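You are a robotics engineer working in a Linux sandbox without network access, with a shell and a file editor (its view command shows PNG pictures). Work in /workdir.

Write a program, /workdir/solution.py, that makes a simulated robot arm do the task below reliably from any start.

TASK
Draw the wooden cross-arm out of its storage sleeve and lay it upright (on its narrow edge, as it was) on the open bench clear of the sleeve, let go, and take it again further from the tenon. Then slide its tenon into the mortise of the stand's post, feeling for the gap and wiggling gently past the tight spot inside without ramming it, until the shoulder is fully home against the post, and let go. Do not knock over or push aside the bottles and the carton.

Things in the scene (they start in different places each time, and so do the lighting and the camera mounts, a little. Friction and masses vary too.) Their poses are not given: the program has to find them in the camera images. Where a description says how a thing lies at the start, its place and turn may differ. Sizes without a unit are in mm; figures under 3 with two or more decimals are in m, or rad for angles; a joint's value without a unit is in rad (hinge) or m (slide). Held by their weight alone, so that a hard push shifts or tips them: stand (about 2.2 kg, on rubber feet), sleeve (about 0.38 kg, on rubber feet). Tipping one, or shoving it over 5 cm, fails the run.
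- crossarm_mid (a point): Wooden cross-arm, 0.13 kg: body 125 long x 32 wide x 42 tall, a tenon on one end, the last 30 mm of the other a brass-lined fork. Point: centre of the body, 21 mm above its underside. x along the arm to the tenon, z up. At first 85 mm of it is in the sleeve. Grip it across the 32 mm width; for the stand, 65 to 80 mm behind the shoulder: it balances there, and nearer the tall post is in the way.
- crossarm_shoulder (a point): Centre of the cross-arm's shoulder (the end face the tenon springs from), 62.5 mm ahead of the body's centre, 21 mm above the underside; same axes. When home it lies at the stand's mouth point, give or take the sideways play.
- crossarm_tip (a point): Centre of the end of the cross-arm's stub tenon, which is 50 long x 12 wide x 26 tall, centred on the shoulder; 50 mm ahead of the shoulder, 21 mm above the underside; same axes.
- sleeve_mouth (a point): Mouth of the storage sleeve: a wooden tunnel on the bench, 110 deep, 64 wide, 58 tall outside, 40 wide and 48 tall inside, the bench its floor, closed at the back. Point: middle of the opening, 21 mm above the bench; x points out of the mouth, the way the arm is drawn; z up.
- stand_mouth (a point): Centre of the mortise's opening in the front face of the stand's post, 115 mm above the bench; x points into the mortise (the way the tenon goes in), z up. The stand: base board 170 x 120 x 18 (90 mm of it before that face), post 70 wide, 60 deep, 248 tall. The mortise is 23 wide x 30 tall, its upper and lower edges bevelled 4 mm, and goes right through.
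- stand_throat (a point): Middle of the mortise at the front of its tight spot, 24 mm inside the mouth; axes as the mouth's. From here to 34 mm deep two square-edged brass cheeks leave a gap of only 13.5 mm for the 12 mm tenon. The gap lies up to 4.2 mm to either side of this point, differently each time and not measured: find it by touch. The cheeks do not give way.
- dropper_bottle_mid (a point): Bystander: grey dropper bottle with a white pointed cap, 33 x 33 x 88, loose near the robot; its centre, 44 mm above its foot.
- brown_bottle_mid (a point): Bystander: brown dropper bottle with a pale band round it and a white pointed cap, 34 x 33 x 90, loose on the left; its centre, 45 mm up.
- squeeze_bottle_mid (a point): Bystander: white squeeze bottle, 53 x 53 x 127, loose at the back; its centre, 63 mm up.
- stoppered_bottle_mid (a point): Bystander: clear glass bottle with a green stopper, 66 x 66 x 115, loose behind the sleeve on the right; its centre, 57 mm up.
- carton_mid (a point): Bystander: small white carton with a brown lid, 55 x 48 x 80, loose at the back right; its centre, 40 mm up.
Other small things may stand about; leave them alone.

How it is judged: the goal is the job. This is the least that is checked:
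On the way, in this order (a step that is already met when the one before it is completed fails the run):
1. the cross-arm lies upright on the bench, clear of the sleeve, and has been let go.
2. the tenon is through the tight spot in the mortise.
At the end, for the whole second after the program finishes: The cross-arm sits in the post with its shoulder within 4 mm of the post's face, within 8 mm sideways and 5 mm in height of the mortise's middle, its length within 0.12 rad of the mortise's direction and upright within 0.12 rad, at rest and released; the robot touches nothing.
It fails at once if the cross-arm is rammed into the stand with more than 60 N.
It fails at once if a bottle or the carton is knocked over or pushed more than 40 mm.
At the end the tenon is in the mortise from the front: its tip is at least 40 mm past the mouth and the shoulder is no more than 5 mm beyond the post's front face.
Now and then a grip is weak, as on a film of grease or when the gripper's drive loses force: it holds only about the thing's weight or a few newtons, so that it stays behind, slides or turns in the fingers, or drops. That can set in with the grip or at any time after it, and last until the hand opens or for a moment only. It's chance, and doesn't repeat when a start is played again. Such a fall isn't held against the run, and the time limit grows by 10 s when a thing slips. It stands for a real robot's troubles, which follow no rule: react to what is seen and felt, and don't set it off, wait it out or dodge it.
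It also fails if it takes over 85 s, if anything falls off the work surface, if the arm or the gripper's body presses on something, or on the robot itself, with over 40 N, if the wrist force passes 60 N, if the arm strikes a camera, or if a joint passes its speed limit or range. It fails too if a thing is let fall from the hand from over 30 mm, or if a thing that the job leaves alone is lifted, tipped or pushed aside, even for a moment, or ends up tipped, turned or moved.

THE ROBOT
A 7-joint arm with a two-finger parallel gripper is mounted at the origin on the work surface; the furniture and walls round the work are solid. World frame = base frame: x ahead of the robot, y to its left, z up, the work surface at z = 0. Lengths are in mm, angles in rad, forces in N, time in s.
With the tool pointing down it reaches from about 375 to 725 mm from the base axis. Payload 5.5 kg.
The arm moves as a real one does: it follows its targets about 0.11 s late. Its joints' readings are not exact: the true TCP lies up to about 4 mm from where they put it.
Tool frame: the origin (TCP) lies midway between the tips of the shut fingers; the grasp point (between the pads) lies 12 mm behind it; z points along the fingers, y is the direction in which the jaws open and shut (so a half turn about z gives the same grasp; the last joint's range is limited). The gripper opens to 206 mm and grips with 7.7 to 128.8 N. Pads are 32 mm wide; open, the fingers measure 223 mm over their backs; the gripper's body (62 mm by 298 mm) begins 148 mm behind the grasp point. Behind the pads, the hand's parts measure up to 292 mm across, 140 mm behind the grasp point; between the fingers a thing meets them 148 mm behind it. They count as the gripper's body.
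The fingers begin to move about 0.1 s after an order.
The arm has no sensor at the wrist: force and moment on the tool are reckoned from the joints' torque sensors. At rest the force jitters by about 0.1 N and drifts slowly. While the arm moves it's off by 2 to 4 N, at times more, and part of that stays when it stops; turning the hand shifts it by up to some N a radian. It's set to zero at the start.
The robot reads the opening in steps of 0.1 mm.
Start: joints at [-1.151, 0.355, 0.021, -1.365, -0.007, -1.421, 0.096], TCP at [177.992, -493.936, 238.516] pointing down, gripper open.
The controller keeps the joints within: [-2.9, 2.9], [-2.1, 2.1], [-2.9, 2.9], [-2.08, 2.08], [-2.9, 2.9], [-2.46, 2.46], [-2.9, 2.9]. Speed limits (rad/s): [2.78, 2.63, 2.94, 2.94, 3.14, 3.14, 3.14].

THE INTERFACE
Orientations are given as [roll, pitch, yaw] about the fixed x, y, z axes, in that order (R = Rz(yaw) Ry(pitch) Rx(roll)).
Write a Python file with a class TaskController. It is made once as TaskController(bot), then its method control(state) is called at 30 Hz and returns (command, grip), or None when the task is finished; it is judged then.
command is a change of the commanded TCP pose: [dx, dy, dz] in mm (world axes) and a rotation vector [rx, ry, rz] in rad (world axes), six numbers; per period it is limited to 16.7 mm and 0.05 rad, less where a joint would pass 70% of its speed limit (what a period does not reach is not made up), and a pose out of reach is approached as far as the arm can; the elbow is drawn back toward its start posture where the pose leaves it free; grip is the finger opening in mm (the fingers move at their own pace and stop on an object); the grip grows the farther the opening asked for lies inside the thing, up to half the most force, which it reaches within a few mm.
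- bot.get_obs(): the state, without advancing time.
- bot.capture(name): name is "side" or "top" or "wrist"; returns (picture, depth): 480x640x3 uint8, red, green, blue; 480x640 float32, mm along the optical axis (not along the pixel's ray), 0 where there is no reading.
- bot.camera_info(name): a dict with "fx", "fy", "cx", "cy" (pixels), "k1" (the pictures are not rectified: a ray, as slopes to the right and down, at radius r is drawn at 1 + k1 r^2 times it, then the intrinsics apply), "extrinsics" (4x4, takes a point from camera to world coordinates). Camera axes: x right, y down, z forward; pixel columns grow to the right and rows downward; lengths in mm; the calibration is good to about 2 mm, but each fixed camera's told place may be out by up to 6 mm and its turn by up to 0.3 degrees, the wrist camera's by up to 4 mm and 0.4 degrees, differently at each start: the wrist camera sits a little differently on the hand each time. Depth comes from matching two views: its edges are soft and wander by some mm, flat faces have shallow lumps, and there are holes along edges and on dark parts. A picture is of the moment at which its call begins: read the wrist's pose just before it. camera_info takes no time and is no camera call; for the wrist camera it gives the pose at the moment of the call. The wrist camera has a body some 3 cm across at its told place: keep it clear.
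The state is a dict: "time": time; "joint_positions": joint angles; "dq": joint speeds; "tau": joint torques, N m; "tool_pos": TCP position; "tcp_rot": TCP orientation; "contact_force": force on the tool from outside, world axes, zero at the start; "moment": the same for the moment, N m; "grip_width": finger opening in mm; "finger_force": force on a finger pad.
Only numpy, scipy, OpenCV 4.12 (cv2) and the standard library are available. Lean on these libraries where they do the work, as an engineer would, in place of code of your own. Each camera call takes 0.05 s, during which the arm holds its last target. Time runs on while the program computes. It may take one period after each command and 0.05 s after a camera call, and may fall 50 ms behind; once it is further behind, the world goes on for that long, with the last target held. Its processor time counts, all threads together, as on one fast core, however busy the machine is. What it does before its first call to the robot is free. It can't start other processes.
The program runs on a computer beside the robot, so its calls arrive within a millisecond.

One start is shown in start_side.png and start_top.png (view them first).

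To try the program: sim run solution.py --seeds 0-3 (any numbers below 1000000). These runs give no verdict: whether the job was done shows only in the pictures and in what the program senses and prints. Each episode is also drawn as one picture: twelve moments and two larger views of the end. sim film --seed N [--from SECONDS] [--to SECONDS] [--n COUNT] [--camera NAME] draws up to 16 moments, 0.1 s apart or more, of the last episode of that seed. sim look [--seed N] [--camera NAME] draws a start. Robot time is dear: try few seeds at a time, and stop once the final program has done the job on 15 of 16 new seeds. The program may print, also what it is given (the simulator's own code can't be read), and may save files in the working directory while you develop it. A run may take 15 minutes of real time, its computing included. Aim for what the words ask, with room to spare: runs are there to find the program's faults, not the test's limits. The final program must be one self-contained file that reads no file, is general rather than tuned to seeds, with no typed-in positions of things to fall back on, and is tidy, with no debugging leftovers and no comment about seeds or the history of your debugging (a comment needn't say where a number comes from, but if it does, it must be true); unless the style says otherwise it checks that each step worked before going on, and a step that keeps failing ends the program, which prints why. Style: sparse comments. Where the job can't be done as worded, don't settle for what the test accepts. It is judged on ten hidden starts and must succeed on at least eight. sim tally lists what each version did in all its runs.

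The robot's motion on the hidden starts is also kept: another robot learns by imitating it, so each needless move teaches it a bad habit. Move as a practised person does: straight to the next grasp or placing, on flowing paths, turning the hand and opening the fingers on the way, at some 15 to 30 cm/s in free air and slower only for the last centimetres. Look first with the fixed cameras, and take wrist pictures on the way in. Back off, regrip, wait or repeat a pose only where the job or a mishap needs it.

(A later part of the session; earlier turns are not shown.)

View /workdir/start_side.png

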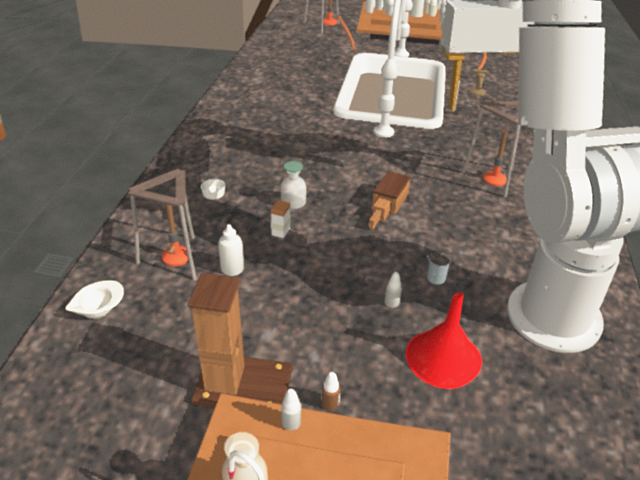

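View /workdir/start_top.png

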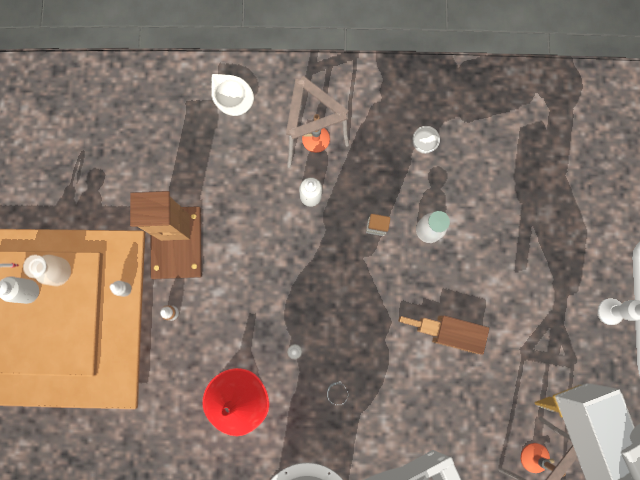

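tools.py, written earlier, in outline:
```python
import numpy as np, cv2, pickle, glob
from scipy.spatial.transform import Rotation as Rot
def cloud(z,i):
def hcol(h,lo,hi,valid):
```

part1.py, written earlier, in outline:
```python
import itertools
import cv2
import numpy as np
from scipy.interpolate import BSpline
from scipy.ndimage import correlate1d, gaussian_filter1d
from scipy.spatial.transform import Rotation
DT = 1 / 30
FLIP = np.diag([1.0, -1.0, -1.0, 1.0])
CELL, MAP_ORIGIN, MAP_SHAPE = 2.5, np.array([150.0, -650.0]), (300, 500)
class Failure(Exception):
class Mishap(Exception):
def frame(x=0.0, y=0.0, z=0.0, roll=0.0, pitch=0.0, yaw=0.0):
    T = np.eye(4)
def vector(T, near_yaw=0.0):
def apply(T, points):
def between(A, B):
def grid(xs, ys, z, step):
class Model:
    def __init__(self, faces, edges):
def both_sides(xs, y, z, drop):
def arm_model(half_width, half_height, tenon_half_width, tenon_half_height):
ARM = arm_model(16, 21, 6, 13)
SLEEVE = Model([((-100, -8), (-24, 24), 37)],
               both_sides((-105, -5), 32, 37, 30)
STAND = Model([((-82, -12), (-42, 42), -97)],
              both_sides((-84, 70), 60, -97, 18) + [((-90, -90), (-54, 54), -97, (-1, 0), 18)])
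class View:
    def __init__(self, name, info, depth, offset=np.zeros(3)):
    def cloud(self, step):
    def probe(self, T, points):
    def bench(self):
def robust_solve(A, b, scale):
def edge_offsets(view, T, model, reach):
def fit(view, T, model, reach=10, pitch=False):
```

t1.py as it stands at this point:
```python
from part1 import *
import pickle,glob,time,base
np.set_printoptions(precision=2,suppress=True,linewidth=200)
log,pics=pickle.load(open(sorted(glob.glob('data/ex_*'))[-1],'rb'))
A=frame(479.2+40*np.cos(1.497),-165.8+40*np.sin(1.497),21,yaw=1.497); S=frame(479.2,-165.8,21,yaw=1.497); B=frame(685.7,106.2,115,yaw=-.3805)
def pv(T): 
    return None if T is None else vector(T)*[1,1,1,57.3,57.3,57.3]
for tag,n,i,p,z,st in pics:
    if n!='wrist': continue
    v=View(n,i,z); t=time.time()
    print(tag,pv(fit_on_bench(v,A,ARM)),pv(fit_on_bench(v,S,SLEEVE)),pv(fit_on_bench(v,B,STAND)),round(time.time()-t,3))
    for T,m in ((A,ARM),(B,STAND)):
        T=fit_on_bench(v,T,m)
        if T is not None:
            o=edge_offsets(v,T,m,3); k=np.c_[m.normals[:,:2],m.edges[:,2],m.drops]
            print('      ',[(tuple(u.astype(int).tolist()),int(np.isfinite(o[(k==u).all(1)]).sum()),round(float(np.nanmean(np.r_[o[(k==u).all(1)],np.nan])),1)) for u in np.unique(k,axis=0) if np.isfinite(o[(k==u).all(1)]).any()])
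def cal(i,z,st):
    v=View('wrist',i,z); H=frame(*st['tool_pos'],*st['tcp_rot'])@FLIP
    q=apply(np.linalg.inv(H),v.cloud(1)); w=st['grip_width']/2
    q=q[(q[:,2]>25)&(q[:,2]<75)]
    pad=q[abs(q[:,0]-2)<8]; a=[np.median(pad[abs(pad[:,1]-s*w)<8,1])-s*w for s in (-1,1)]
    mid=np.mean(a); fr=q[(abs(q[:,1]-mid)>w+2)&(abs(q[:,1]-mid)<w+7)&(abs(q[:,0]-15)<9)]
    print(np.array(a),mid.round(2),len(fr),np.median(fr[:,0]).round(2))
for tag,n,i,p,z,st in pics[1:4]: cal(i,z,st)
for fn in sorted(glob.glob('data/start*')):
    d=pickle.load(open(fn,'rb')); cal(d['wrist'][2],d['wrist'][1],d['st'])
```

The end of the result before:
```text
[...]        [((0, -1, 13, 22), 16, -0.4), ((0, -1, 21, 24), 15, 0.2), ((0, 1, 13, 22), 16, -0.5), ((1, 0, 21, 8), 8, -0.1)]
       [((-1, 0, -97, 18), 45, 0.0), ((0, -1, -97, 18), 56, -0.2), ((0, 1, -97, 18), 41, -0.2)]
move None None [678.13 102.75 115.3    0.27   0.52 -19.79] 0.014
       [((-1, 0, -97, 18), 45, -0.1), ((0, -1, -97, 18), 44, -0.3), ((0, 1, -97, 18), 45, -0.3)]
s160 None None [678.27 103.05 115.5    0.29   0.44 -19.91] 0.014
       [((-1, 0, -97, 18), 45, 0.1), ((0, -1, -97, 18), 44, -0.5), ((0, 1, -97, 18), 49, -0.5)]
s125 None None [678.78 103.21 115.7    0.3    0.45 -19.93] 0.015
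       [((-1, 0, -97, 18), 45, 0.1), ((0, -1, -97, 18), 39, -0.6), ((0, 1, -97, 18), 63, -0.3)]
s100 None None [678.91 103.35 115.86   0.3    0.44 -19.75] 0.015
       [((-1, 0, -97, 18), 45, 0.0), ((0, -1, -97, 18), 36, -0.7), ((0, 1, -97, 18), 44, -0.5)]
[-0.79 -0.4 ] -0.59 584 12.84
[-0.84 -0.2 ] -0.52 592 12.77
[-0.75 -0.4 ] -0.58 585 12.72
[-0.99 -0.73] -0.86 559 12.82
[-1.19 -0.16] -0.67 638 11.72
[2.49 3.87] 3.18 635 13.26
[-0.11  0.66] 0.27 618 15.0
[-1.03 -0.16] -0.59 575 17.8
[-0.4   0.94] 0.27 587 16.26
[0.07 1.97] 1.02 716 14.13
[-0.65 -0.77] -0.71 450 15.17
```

```bash
cd /workdir; cat > part2.py <<'E'


def camera_offset(view, hand, width):
    """Error of the wrist camera's told place, in the hand's frame, from where it shows the fingers."""
    p = apply(np.linalg.inv(hand), view.cloud(1))
    p = p[(p[:, 2] > 25) & (p[:, 2] < 75)]
    pads = [p[(np.abs(p[:, 0] - 2) < 8) & (np.abs(p[:, 1] - s * width / 2) < 8), 1] for s in (-1, 1)]
    if min(map(len, pads)) < 30:
        return np.zeros(3)
    y = (np.median(pads[0]) + np.median(pads[1])) / 2
    fronts = p[(np.abs(np.abs(p[:, 1] - y) - width / 2 - 4.5) < 2.5) & (np.abs(p[:, 0] - 15) < 9), 0]
    return np.array([np.median(fronts) - 15 if len(fronts) > 30 else 0, y, 0])


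def cells(points):
    index = np.rint((points[..., :2] - MAP_ORIGIN) / CELL).astype(int)
    index = np.clip(index, 0, np.array(MAP_SHAPE) - 1)
    return index[..., 0], index[..., 1]


def height_map(view):
    p = apply(np.linalg.inv(view.bench()), view.cloud(1))
    heights = np.full(MAP_SHAPE, -99, np.float32)
    np.maximum.at(heights, cells(p), p[:, 2].astype(np.float32))
    heights = np.where(heights < -90, cv2.dilate(heights, np.ones((3, 3), np.uint8)), heights)
    return np.maximum(cv2.medianBlur(heights[1:-1, 1:-1], 3), 0)[np.ix_(*[np.clip(np.arange(n) - 1, 0, n - 3) for n in MAP_SHAPE])]


def height_at(heights, T, xs, ys):
    return np.median(heights[cells(apply(T, grid(xs, ys, 0, 4)))])


def slabs(heights, z, tolerance):
    """Flat tops at height z, as (frame, length, width), each in its four turns."""
    mask = (np.abs(heights - z) < tolerance).astype(np.uint8)
    mask = cv2.morphologyEx(mask, cv2.MORPH_OPEN, cv2.getStructuringElement(cv2.MORPH_ELLIPSE, (7, 7)))
    for contour in cv2.findContours(mask, cv2.RETR_EXTERNAL, cv2.CHAIN_APPROX_NONE)[0]:
        outline = (contour[:, 0, ::-1] * CELL + MAP_ORIGIN).astype(np.float32)
        centre, size, angle = cv2.minAreaRect(outline)
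        for k in range(4):
            yield frame(*centre, yaw=np.radians(angle + 90 * k)), size[k % 2], size[1 - k % 2]


def best_match(candidates, limit, name):
    misfit, T = min(candidates, key=lambda c: c[0], default=(np.inf, None))
    if misfit > limit:
        raise Failure(f"the {name} is not seen")
    return T


def find_sleeve(heights):
    return best_match([
        (abs(length - 110) + abs(width - 64) + abs(height_at(heights, T, (62, 88), (-9, 9)) - 42),
         T @ frame(55, 0, 21)) for T, length, width in slabs(heights, 58, 9)], 45, "sleeve")


def find_stand(heights):
    def board(T):
        return sum(abs(height_at(heights, T, (-110, -70), ys) - 18) for ys in ((-50, -20), (20, 50)))

    return best_match([(abs(depth - 60) + abs(width - 70) + 2 * board(T), T @ frame(-30, 0, 115))
                       for T, depth, width in slabs(heights, 248, 14)], 70, "stand")


# ---------------------------------------------------------------- planning

ARM_POINTS = np.vstack([grid((-125, 0), (-16, 16), -21, 16), grid((12, 50), (-6, 6), -13, 12)])
HAND_POINTS = np.vstack([grid((-16, 16), (-42, 42), 0, 21), grid((-31, 31), (-149, 149), 152, 31),
                         grid((57, 87), (-34, -4), 240, 30)])
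TURN_RADIUS = 190.0


class Obstacles:
    """Distance from everything on the bench but the cross-arm."""

    def __init__(self, heights, sleeve, stand):
        heights = np.where((heights > 12) & (heights < 275), heights + 15, 0).astype(np.float32)
        for T, xs, ys, z in ((sleeve, (-120, 102), (-42, 42), 0), (sleeve, (-110, 0), (-32, 32), 58),
                             (stand, (-100, 90), (-68, 68), 0), (stand, (-90, 80), (-60, 60), 18),
                             (stand, (0, 60), (-35, 35), 248)):
            corners = apply(T, [(xs[i], ys[j], 0) for i, j in ((0, 0), (0, 1), (1, 1), (1, 0))])
            cv2.fillConvexPoly(heights, np.column_stack(cells(corners)[::-1]).astype(np.int32), z)
        self.tops = np.r_[20:160:10, 175, 200, 225, 250, 290]
        self.layers = np.dstack([
            cv2.distanceTransform((heights <= below).astype(np.uint8), cv2.DIST_L2, 5).clip(0, 200) * CELL
            for below in np.r_[0, self.tops[:-1]]])

    def clearance(self, poses, points):
        """For each hand pose, the least distance of points carried by the hand."""
        poses = np.atleast_2d(poses)
        turns = Rotation.from_euler("xyz", poses[:, 3:]).as_matrix()
        p = points @ turns.transpose(0, 2, 1) + poses[:, None, :3]
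        above = np.maximum(p[..., 2:] - self.tops, 0)
        return np.sqrt((self.layers[cells(p)] ** 2 + above ** 2).min(axis=(1, 2)))


def curve(points, count=200):
    """Smooth path from the first pose to the last, drawn toward those in between."""
    degree = min(3, len(points) - 1)
    knots = np.r_[[0] * degree, np.linspace(0, 1, len(points) - degree + 1), [1] * degree]
    return BSpline(knots, np.array(points), degree)(np.linspace(0, 1, count))


def arc_steps(path):
    return np.linalg.norm(np.diff(path, axis=0) * np.repeat([1, TURN_RADIUS], 3), axis=1) + 1e-6


def schedule(path, speed, end_speed, accel=650.0, brake=380.0):
    """One pose per period along the path, each with the length of path left."""
    ds = arc_steps(path)
    s = np.r_[0, np.cumsum(ds)]
    bend = np.linalg.norm(np.diff(np.diff(path[:, :3], axis=0) / ds[:, None], axis=0), axis=1) / ds[1:]
    v = np.r_[0, np.minimum(speed, np.sqrt(accel / (bend + 1e-9))), end_speed]
    for i in range(len(ds)):
        v[i + 1] = min(v[i + 1], np.sqrt(v[i] ** 2 + 2 * accel * ds[i]))
    for i in reversed(range(len(ds))):
        v[i] = min(v[i], np.sqrt(v[i + 1] ** 2 + 2 * brake * ds[i]))
    t = np.r_[0, np.cumsum(2 * ds / (v[1:] + v[:-1]))]
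    along = np.interp(np.linspace(0, t[-1], int(np.ceil(t[-1] / DT)) + 1)[1:], t, s)
    return zip(np.column_stack([np.interp(along, s, c) for c in path.T]), s[-1] - along)


def raised(pose, dz):
    return pose + [0, 0, dz, 0, 0, 0]


def hold(behind):
    """The hand's frame on the cross-arm when it grips this far behind the shoulder."""
    return frame(-behind, 0, -10)
E
cat > part3.py <<'E'


# ---------------------------------------------------------------- the job

OPEN, SHUT = 58.0, 26.0
FRONT_GRIP, BALANCE_GRIP = 14.0, 72.0
LIFT = 3.0


class TaskController:
    def __init__(self, bot):
        self.bot = bot
        self.script = self.job()

    def control(self, state):
        self.state = state
        try:
            return next(self.script, None)
        except Failure as reason:
            print(f"Stopped: {reason}.")
            return None

    def hand(self):
        return frame(*self.state["tool_pos"], *self.state["tcp_rot"]) @ FLIP

    def pose_of(self, T):
        return vector(T, self.target[5])

    def look(self, name="wrist"):
        self.state = self.bot.get_obs()
        info = self.bot.camera_info(name)
        offset = self.hand()[:3, :3] @ self.camera_error * (name == "wrist")
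        return View(name, info, self.bot.capture(name)[1], offset)

    def step(self, pose):
        turn = Rotation.from_euler("xyz", pose[3:]) * Rotation.from_euler("xyz", self.target[3:]).inv()
        command = np.r_[pose[:3] - self.target[:3], turn.as_rotvec()]
        self.target = np.array(pose)
        return command, self.grip

    def follow(self, points, speed=280.0, end_speed=0.0, looks=(), aim=None, check=None):
        """Move along a curve. At each of looks (mm of path left) aim() may give a better goal."""
        path = curve([self.target, *points])
        looks, shift, easing, wanted = sorted(looks), np.zeros(6), np.zeros(6), np.zeros(6)
        for pose, left in schedule(path, speed, end_speed):
            if looks and left <= looks[-1]:
                looks = [mark for mark in looks if mark < left]
                goal = aim()
                if goal is not None:
                    wanted = goal - path[-1]
            if check:
                check()
            easing += 0.3 * (wanted - easing)
            shift += 0.3 * (easing - shift)
            yield self.step(pose + shift)
        while not end_speed and arc_steps(np.array([shift, wanted]))[0] > 0.3:
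            shift += 0.3 * (wanted - shift)
            yield self.step(path[-1] + shift)

    def wait(self, done, limit):
        deadline = self.state["time"] + limit
        while not done() and self.state["time"] < deadline:
            yield self.step(self.target)
        return done()

    def arrived(self, tolerance):
        return np.linalg.norm(self.state["tool_pos"] - self.target[:3]) < tolerance

    def close(self):
        yield from self.wait(lambda: self.arrived(5), 0.5)
        self.grip = SHUT
        gripped = yield from self.wait(lambda: self.state["finger_force"] > 20 and self.state["grip_width"] < 34, 1.0)
        print("grip", gripped, self.state["grip_width"], self.state["finger_force"], self.state["time"])
        self.in_hand = between(self.hand(), self.arm)

    def release(self):
        self.grip = OPEN
        yield from self.wait(lambda: self.state["grip_width"] > 40, 1.0)

    def grasp_pose(self, behind):
        x, y, _, _, _, yaw = self.pose_of(self.arm @ hold(behind))
        return np.array([x, y, 11, 0, 0, yaw])

    def job(self):
        self.camera_error = np.zeros(3)
        self.target = vector(self.hand())
        self.grip = OPEN
        heights = height_map(self.look("top"))
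        self.sleeve, self.stand = find_sleeve(heights), find_stand(heights)
        self.arm = self.sleeve @ frame(40)
        self.obstacles = Obstacles(heights, self.sleeve, self.stand)
        yield from self.reach_sleeve()
        yield from self.close()
        yield from self.draw()
        yield from self.release()
        yield from self.regrip()
        yield from self.close()
        yield from self.carry()
        yield from self.insert()

    def reach_sleeve(self):
        def aim():
            view = self.look()
            if not self.camera_error.any():
                self.camera_error = camera_offset(view, self.hand(), self.state["grip_width"])
                view.pose[:3, 3] -= self.hand()[:3, :3] @ self.camera_error
            sleeve = fit_on_bench(view, self.sleeve, SLEEVE, 14)
            if sleeve is not None:
                self.arm, self.sleeve = sleeve @ between(self.sleeve, self.arm), sleeve
            arm = fit_on_bench(view, self.arm, ARM)
            if arm is not None:
                self.arm = arm
            print("aim", self.camera_error, sleeve is not None, arm is not None, vector(self.sleeve), vector(between(self.sleeve, self.arm)))
            return self.grasp_pose(FRONT_GRIP)

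        start = self.target
        bearing = np.arctan2(self.arm[1, 3], self.arm[0, 3])
        self.target = start
        goal = self.grasp_pose(FRONT_GRIP)
        goal[5] = vector(self.arm, bearing)[5]
        away = raised(start + 0.12 * (goal - start) * [1, 1, 0, 0, 0, 0.3], 40)
        over = raised(goal, 250) - [0, 0, 0, 0, 0, 0.1 * (goal[5] - start[5])]
        yield from self.follow([away, over, raised(goal, 110), goal], 300, looks=(190, 100), aim=aim)

    def draw(self):
        start = self.target
        axis = np.r_[self.sleeve[:2, 0], 0, 0, 0, 0]
        inside = 125 - between(self.sleeve, self.arm)[0, 3]
        goal = start + (inside + 45) * axis
        yield from self.follow([raised(start, LIFT), raised(start, LIFT) + 20 * axis, raised(goal, LIFT) - 20 * axis, raised(goal, LIFT), raised(goal, 0.5)], 170)
        yield from self.wait(lambda: self.arrived(1.2), 0.4)
        self.arm = self.hand() @ self.in_hand

    def regrip(self):
        def aim():
            arm = fit_on_bench(self.look(), self.arm, ARM)
            print("regrip", None if arm is None else vector(between(self.arm, arm)))
            if arm is not None:
                self.arm = arm
            return self.grasp_pose(BALANCE_GRIP)

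        yield from self.follow([self.grasp_pose(BALANCE_GRIP)], 150, looks=(60,), aim=aim)

    def tip_pose(self, x, y=0.0, z=0.0, yaw=0.0):
        return self.pose_of(self.stand @ frame(x, y, z, yaw=yaw) @ frame(-50) @ np.linalg.inv(self.in_hand))

    def carry(self):
        def goal():
            pose = self.tip_pose(-6)
            pose[3:5] = 0
            return pose

        def aim():
            view = self.look()
            arm = fit(view, self.hand() @ self.in_hand, ARM, pitch=True)
            if arm is not None:
                self.in_hand = between(self.hand(), arm)
            stand = fit_on_bench(view, self.stand, STAND, 14)
            if stand is not None:
                self.stand = stand
            print("carry", arm is not None, vector(self.in_hand), stand is not None, vector(self.stand))
            return goal()

        start, end = self.target, goal()
        axis = np.r_[self.stand[:2, 0], 0, 0, 0, 0]
        points = [raised(start, 100), raised(end - 70 * axis, 25), end - 30 * axis, end]
        print(self.obstacles.clearance(curve([start] + points, 20), np.vstack([HAND_POINTS, apply(self.in_hand, ARM_POINTS)])))
        yield from self.follow(points, 260, 30, looks=(400, 200, 110, 45), aim=aim)

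    def insert(self):
        base = self.target.copy()
        axis = np.r_[self.stand[:2, 0], 0, 0, 0, 0]
        tip = lambda: between(self.stand, self.hand() @ self.in_hand @ frame(50))[:3, 3]
        force = lambda: self.stand[:3, :3].T @ self.state["contact_force"]
        f0 = force()
        while tip()[0] < 30:
            if tip()[0] < 19:
                f0 += 0.15 * (force() - f0)
            if np.linalg.norm(force() - f0) > 3:
                break
            yield self.step(self.target + axis * DT * np.interp(tip()[0], [8, 18], [30, 4]))
        print("contact", self.state["time"], tip(), force() - f0)
        lead = (self.target[:3] - self.state["tool_pos"]) @ axis[:3]
        yield self.step(self.target - axis * lead * 0.7)
        yield from self.wait(lambda: False, 0.6)
        yaw0 = self.target[5]
        for goal in (0.04, -0.04, 0):
            while abs(self.target[5] - yaw0 - goal) > 0.002:
                if abs((force() - f0)[1]) > 6 and (force() - f0)[1] * (goal + yaw0 - self.target[5]) < 0:
                    break
                yield self.step(self.target + [0, 0, 0, 0, 0, np.sign(goal + yaw0 - self.target[5]) * 0.04 * DT])
            print("swept", self.state["time"], tip(), force() - f0)
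        yield from self.wait(lambda: False, 0.4)
        self.look()
E
cat > dev_tail.py <<'E'


import pickle as _pk, time as _tm
np.set_printoptions(precision=3, suppress=True, linewidth=200)
class _Bot:
    def __init__(s, bot): s.b = bot; s.pics = []
    def get_obs(s): return s.b.get_obs()
    def camera_info(s, n): return s.b.camera_info(n)
    def capture(s, n):
        st = s.b.get_obs(); i = s.b.camera_info(n); p, z = s.b.capture(n); s.pics.append(('', n, i, p, z, st)); return p, z
_Base = TaskController
class TaskController(_Base):
    def __init__(s, bot):
        super().__init__(_Bot(bot)); s._log = []
    def control(s, st):
        try:
            r = super().control(st)
        except Exception:
            import traceback; print(traceback.format_exc()); r = None
        s._log.append((dict(st), s.target.copy(), s.grip, getattr(s, 'stand', None), getattr(s, 'in_hand', None)))
        if r is None or st['time'] > 83:
            fn = '/workdir/data/run_%d.pkl' % int(_tm.time() * 1000); _pk.dump((s._log, s.bot.pics), open(fn, 'wb')); print(fn, 'end', st['time'])
            return None
        return r
E
cat > pl.py <<'E'
import sys
from tools import *
from part1 import frame,FLIP,between,vector
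fn=sys.argv[1] if len(sys.argv[1])>4 else sorted(glob.glob('data/run_*'))[int(sys.argv[1])]
log,pics=pickle.load(open(fn,'rb'))
t0,t1=float(sys.argv[2]),float(sys.argv[3])
S,IH=log[-1][3],log[-1][4]
log=[l for l in log if t0<=l[0]['time']<=t1]
S,IH=log[-1][3],log[-1][4]
g=lambda k:np.array([l[0][k] for l in log])
t=g('time');C=np.array([l[1] for l in log]);P=g('tool_pos')
Hs=[frame(*l[0]['tool_pos'],*l[0]['tcp_rot'])@FLIP for l in log]
F=np.array([H[:3,:3].T@l[0]['contact_force'] for H,l in zip(Hs,log)]);M=np.array([H[:3,:3].T@l[0]['moment'] for H,l in zip(Hs,log)])
E=np.array([H[:3,:3].T@(H[:3,3]-c[:3]) for H,c in zip(Hs,C)])
if len(sys.argv)>4:
    tip=np.array([vector(between(S,H@IH@frame(50))) for H in Hs]); ctip=np.array([vector(between(S,frame(*c)@IH@frame(50))) for c in C])
    plot(t,[('tip x meas,cmd',np.c_[tip[:,0],ctip[:,0]]),('tip y,z meas; cmd y,z',np.c_[tip[:,1:3],ctip[:,1:3]]),('err',E),('yaw meas,cmd; pitch',np.c_[tip[:,5],ctip[:,5],tip[:,4]]),('F',F-F[0]),('M',M-M[0]),('grip',np.c_[g('grip_width'),g('finger_force')])],h=240)
else:
    plot(t,[('z meas,cmd',np.clip(np.c_[P[:,2],C[:,2]],0,25)),('z',np.c_[P[:,2],C[:,2]]),('speed',np.r_[0,np.linalg.norm(np.diff(P,axis=0),axis=1)/np.diff(t)]),('err',np.clip(E,-8,8)),('F',F),('M',M),('grip',np.c_[np.minimum(g('grip_width'),70),g('finger_force')]),('dt',np.r_[1/30,np.diff(t)])],h=200)
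E
cat > pics.py <<'E'
import sys
from tools import *
fn=sys.argv[1] if len(sys.argv[1])>4 else sorted(glob.glob('data/run_*'))[int(sys.argv[1])]
log,pics=pickle.load(open(fn,'rb'))
I=[]
for p in pics:
    if len(sys.argv)>2 and not float(sys.argv[2])<=p[5]['time']<=float(sys.argv[3]): continue
    im=p[3][...,::-1].copy(); cv2.putText(im,'%.2f'%p[5]['time'],(10,470),0,1,(0,0,255),2); I.append(im[:480])
I=I[:16]; I+=[I[0]*0]*(-len(I)%4)
cv2.imwrite('m2.png',cv2.resize(np.vstack([np.hstack(I[k:k+4]) for k in range(0,len(I),4)]),None,fx=.75,fy=.75,interpolation=cv2.INTER_AREA))
E
cat part1.py part2.py part3.py dev_tail.py > dev.py
python3 -c "
from dev import *
import glob,time
for fn in sorted(glob.glob('data/start*')):
    d=__import__('pickle').load(open(fn,'rb'));p,z,i=d['top'];t=time.time()
    H=height_map(View('top',i,z));a=find_sleeve(H);b=find_stand(H);o=Obstacles(H,a,b);print(vector(a),vector(b),time.time()-t)
" && sim run dev.py --seeds 0 && python3 pl.py -1 0 30 && python3 pics.py -1
```

View /workdir/m.png

View /workdir/m2.png

```text
[ 479.205 -166.364   21.       0.       0.       1.497] [686.515 108.074 115.      0.      0.     -0.388] 0.6974761486053467
[ 525.528 -115.579   21.       0.       0.       1.406] [683.44  110.583 115.      0.      0.     -0.261] 0.5763592720031738
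[ 463.767 -328.664   21.       0.       0.       1.373] [641.075 207.795 115.      0.      0.      0.343] 0.08628273010253906
[ 513.868 -294.79    21.       0.       0.       1.527] [654.246 178.55  115.      0.      0.      0.1  ] 0.08441448211669922
[ 539.525 -295.174   21.       0.       0.       0.975] [611.19  115.953 115.      0.      0.     -0.245] 0.31388139724731445
[ 481.281 -292.378   21.       0.       0.       1.326] [645.525 103.875 115.      0.      0.     -0.257] 0.08144521713256836
[ 478.342 -102.592   21.       0.       0.       1.94 ] [686.331 141.689 115.      0.      0.     -0.257] 0.08347272872924805
[ 602.438 -115.168   21.       0.       0.       1.216] [590.183 219.988 115.      0.      0.     -0.067] 0.08218979835510254
seed 0: ran (16.47 s, 0.79 s of it while the program computed)
  peaks (forces smoothed over 0.04 s; joint_speed as a share of its limit): {'wrist_N': 21.6, 'joint_speed': 0.42}
  printed:
    aim [-2.275 -0.553  0.   ] True True [ 470.673 -167.517   22.644    0.01    -0.005    1.48 ] [39.142  0.542 -0.618  0.     0.    -0.047]
    aim [-2.275 -0.553  0.   ] True True [ 470.722 -169.212   22.795    0.01    -0.003    1.46 ] [40.048  1.304 -0.311  0.     0.    -0.008]
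    grip True 31.886 63.971571922302246 4.6
    regrip [-2.21   2.816 -0.957  0.004  0.003  0.002]
    grip True 31.779000000000003 64.26404356956482 7.1167
    [ 3.5    2.5   23.554 41.716 54.882 48.294 46.593 42.261 57.374 59.43  54.922 50.938 48.938 45.446 40.946 35.453 29.961 21.969 14.484  5.492]
    carry True [74.029  0.607 11.32   0.013  0.     0.004] True [681.588 103.184 115.504  -0.      0.011  -0.341]
    carry True [73.535  0.373  5.435  0.012  0.044 -0.003] True [680.047 103.043 115.329   0.003   0.011  -0.344]
    carry True [73.765  0.199  5.422  0.012  0.043 -0.003] True [680.607 102.783 115.285   0.004   0.01   -0.343]
    carry True [73.4    0.261  5.308  0.013  0.043  0.001] True [680.682 102.588 115.315   0.005   0.008  -0.345]
    contact 10.1833 [ 2.681 -0.125 -3.147] [-6.955 -0.104  4.415]
    swept 11.7833 [ 1.653  2.281 -6.498] [-5.49  -2.135  7.407]
    swept 13.7167 [ 1.478 -3.694 -6.433] [-5.232  3.161  5.651]
    swept 14.65 [ 1.514 -2.774 -6.653] [-6.951 -2.581  7.22 ]
    /workdir/data/run_1799218181323.pkl end 15.05
seed 0 drawn, picture: /workdir/pics/film_10_0.png
1 run
```

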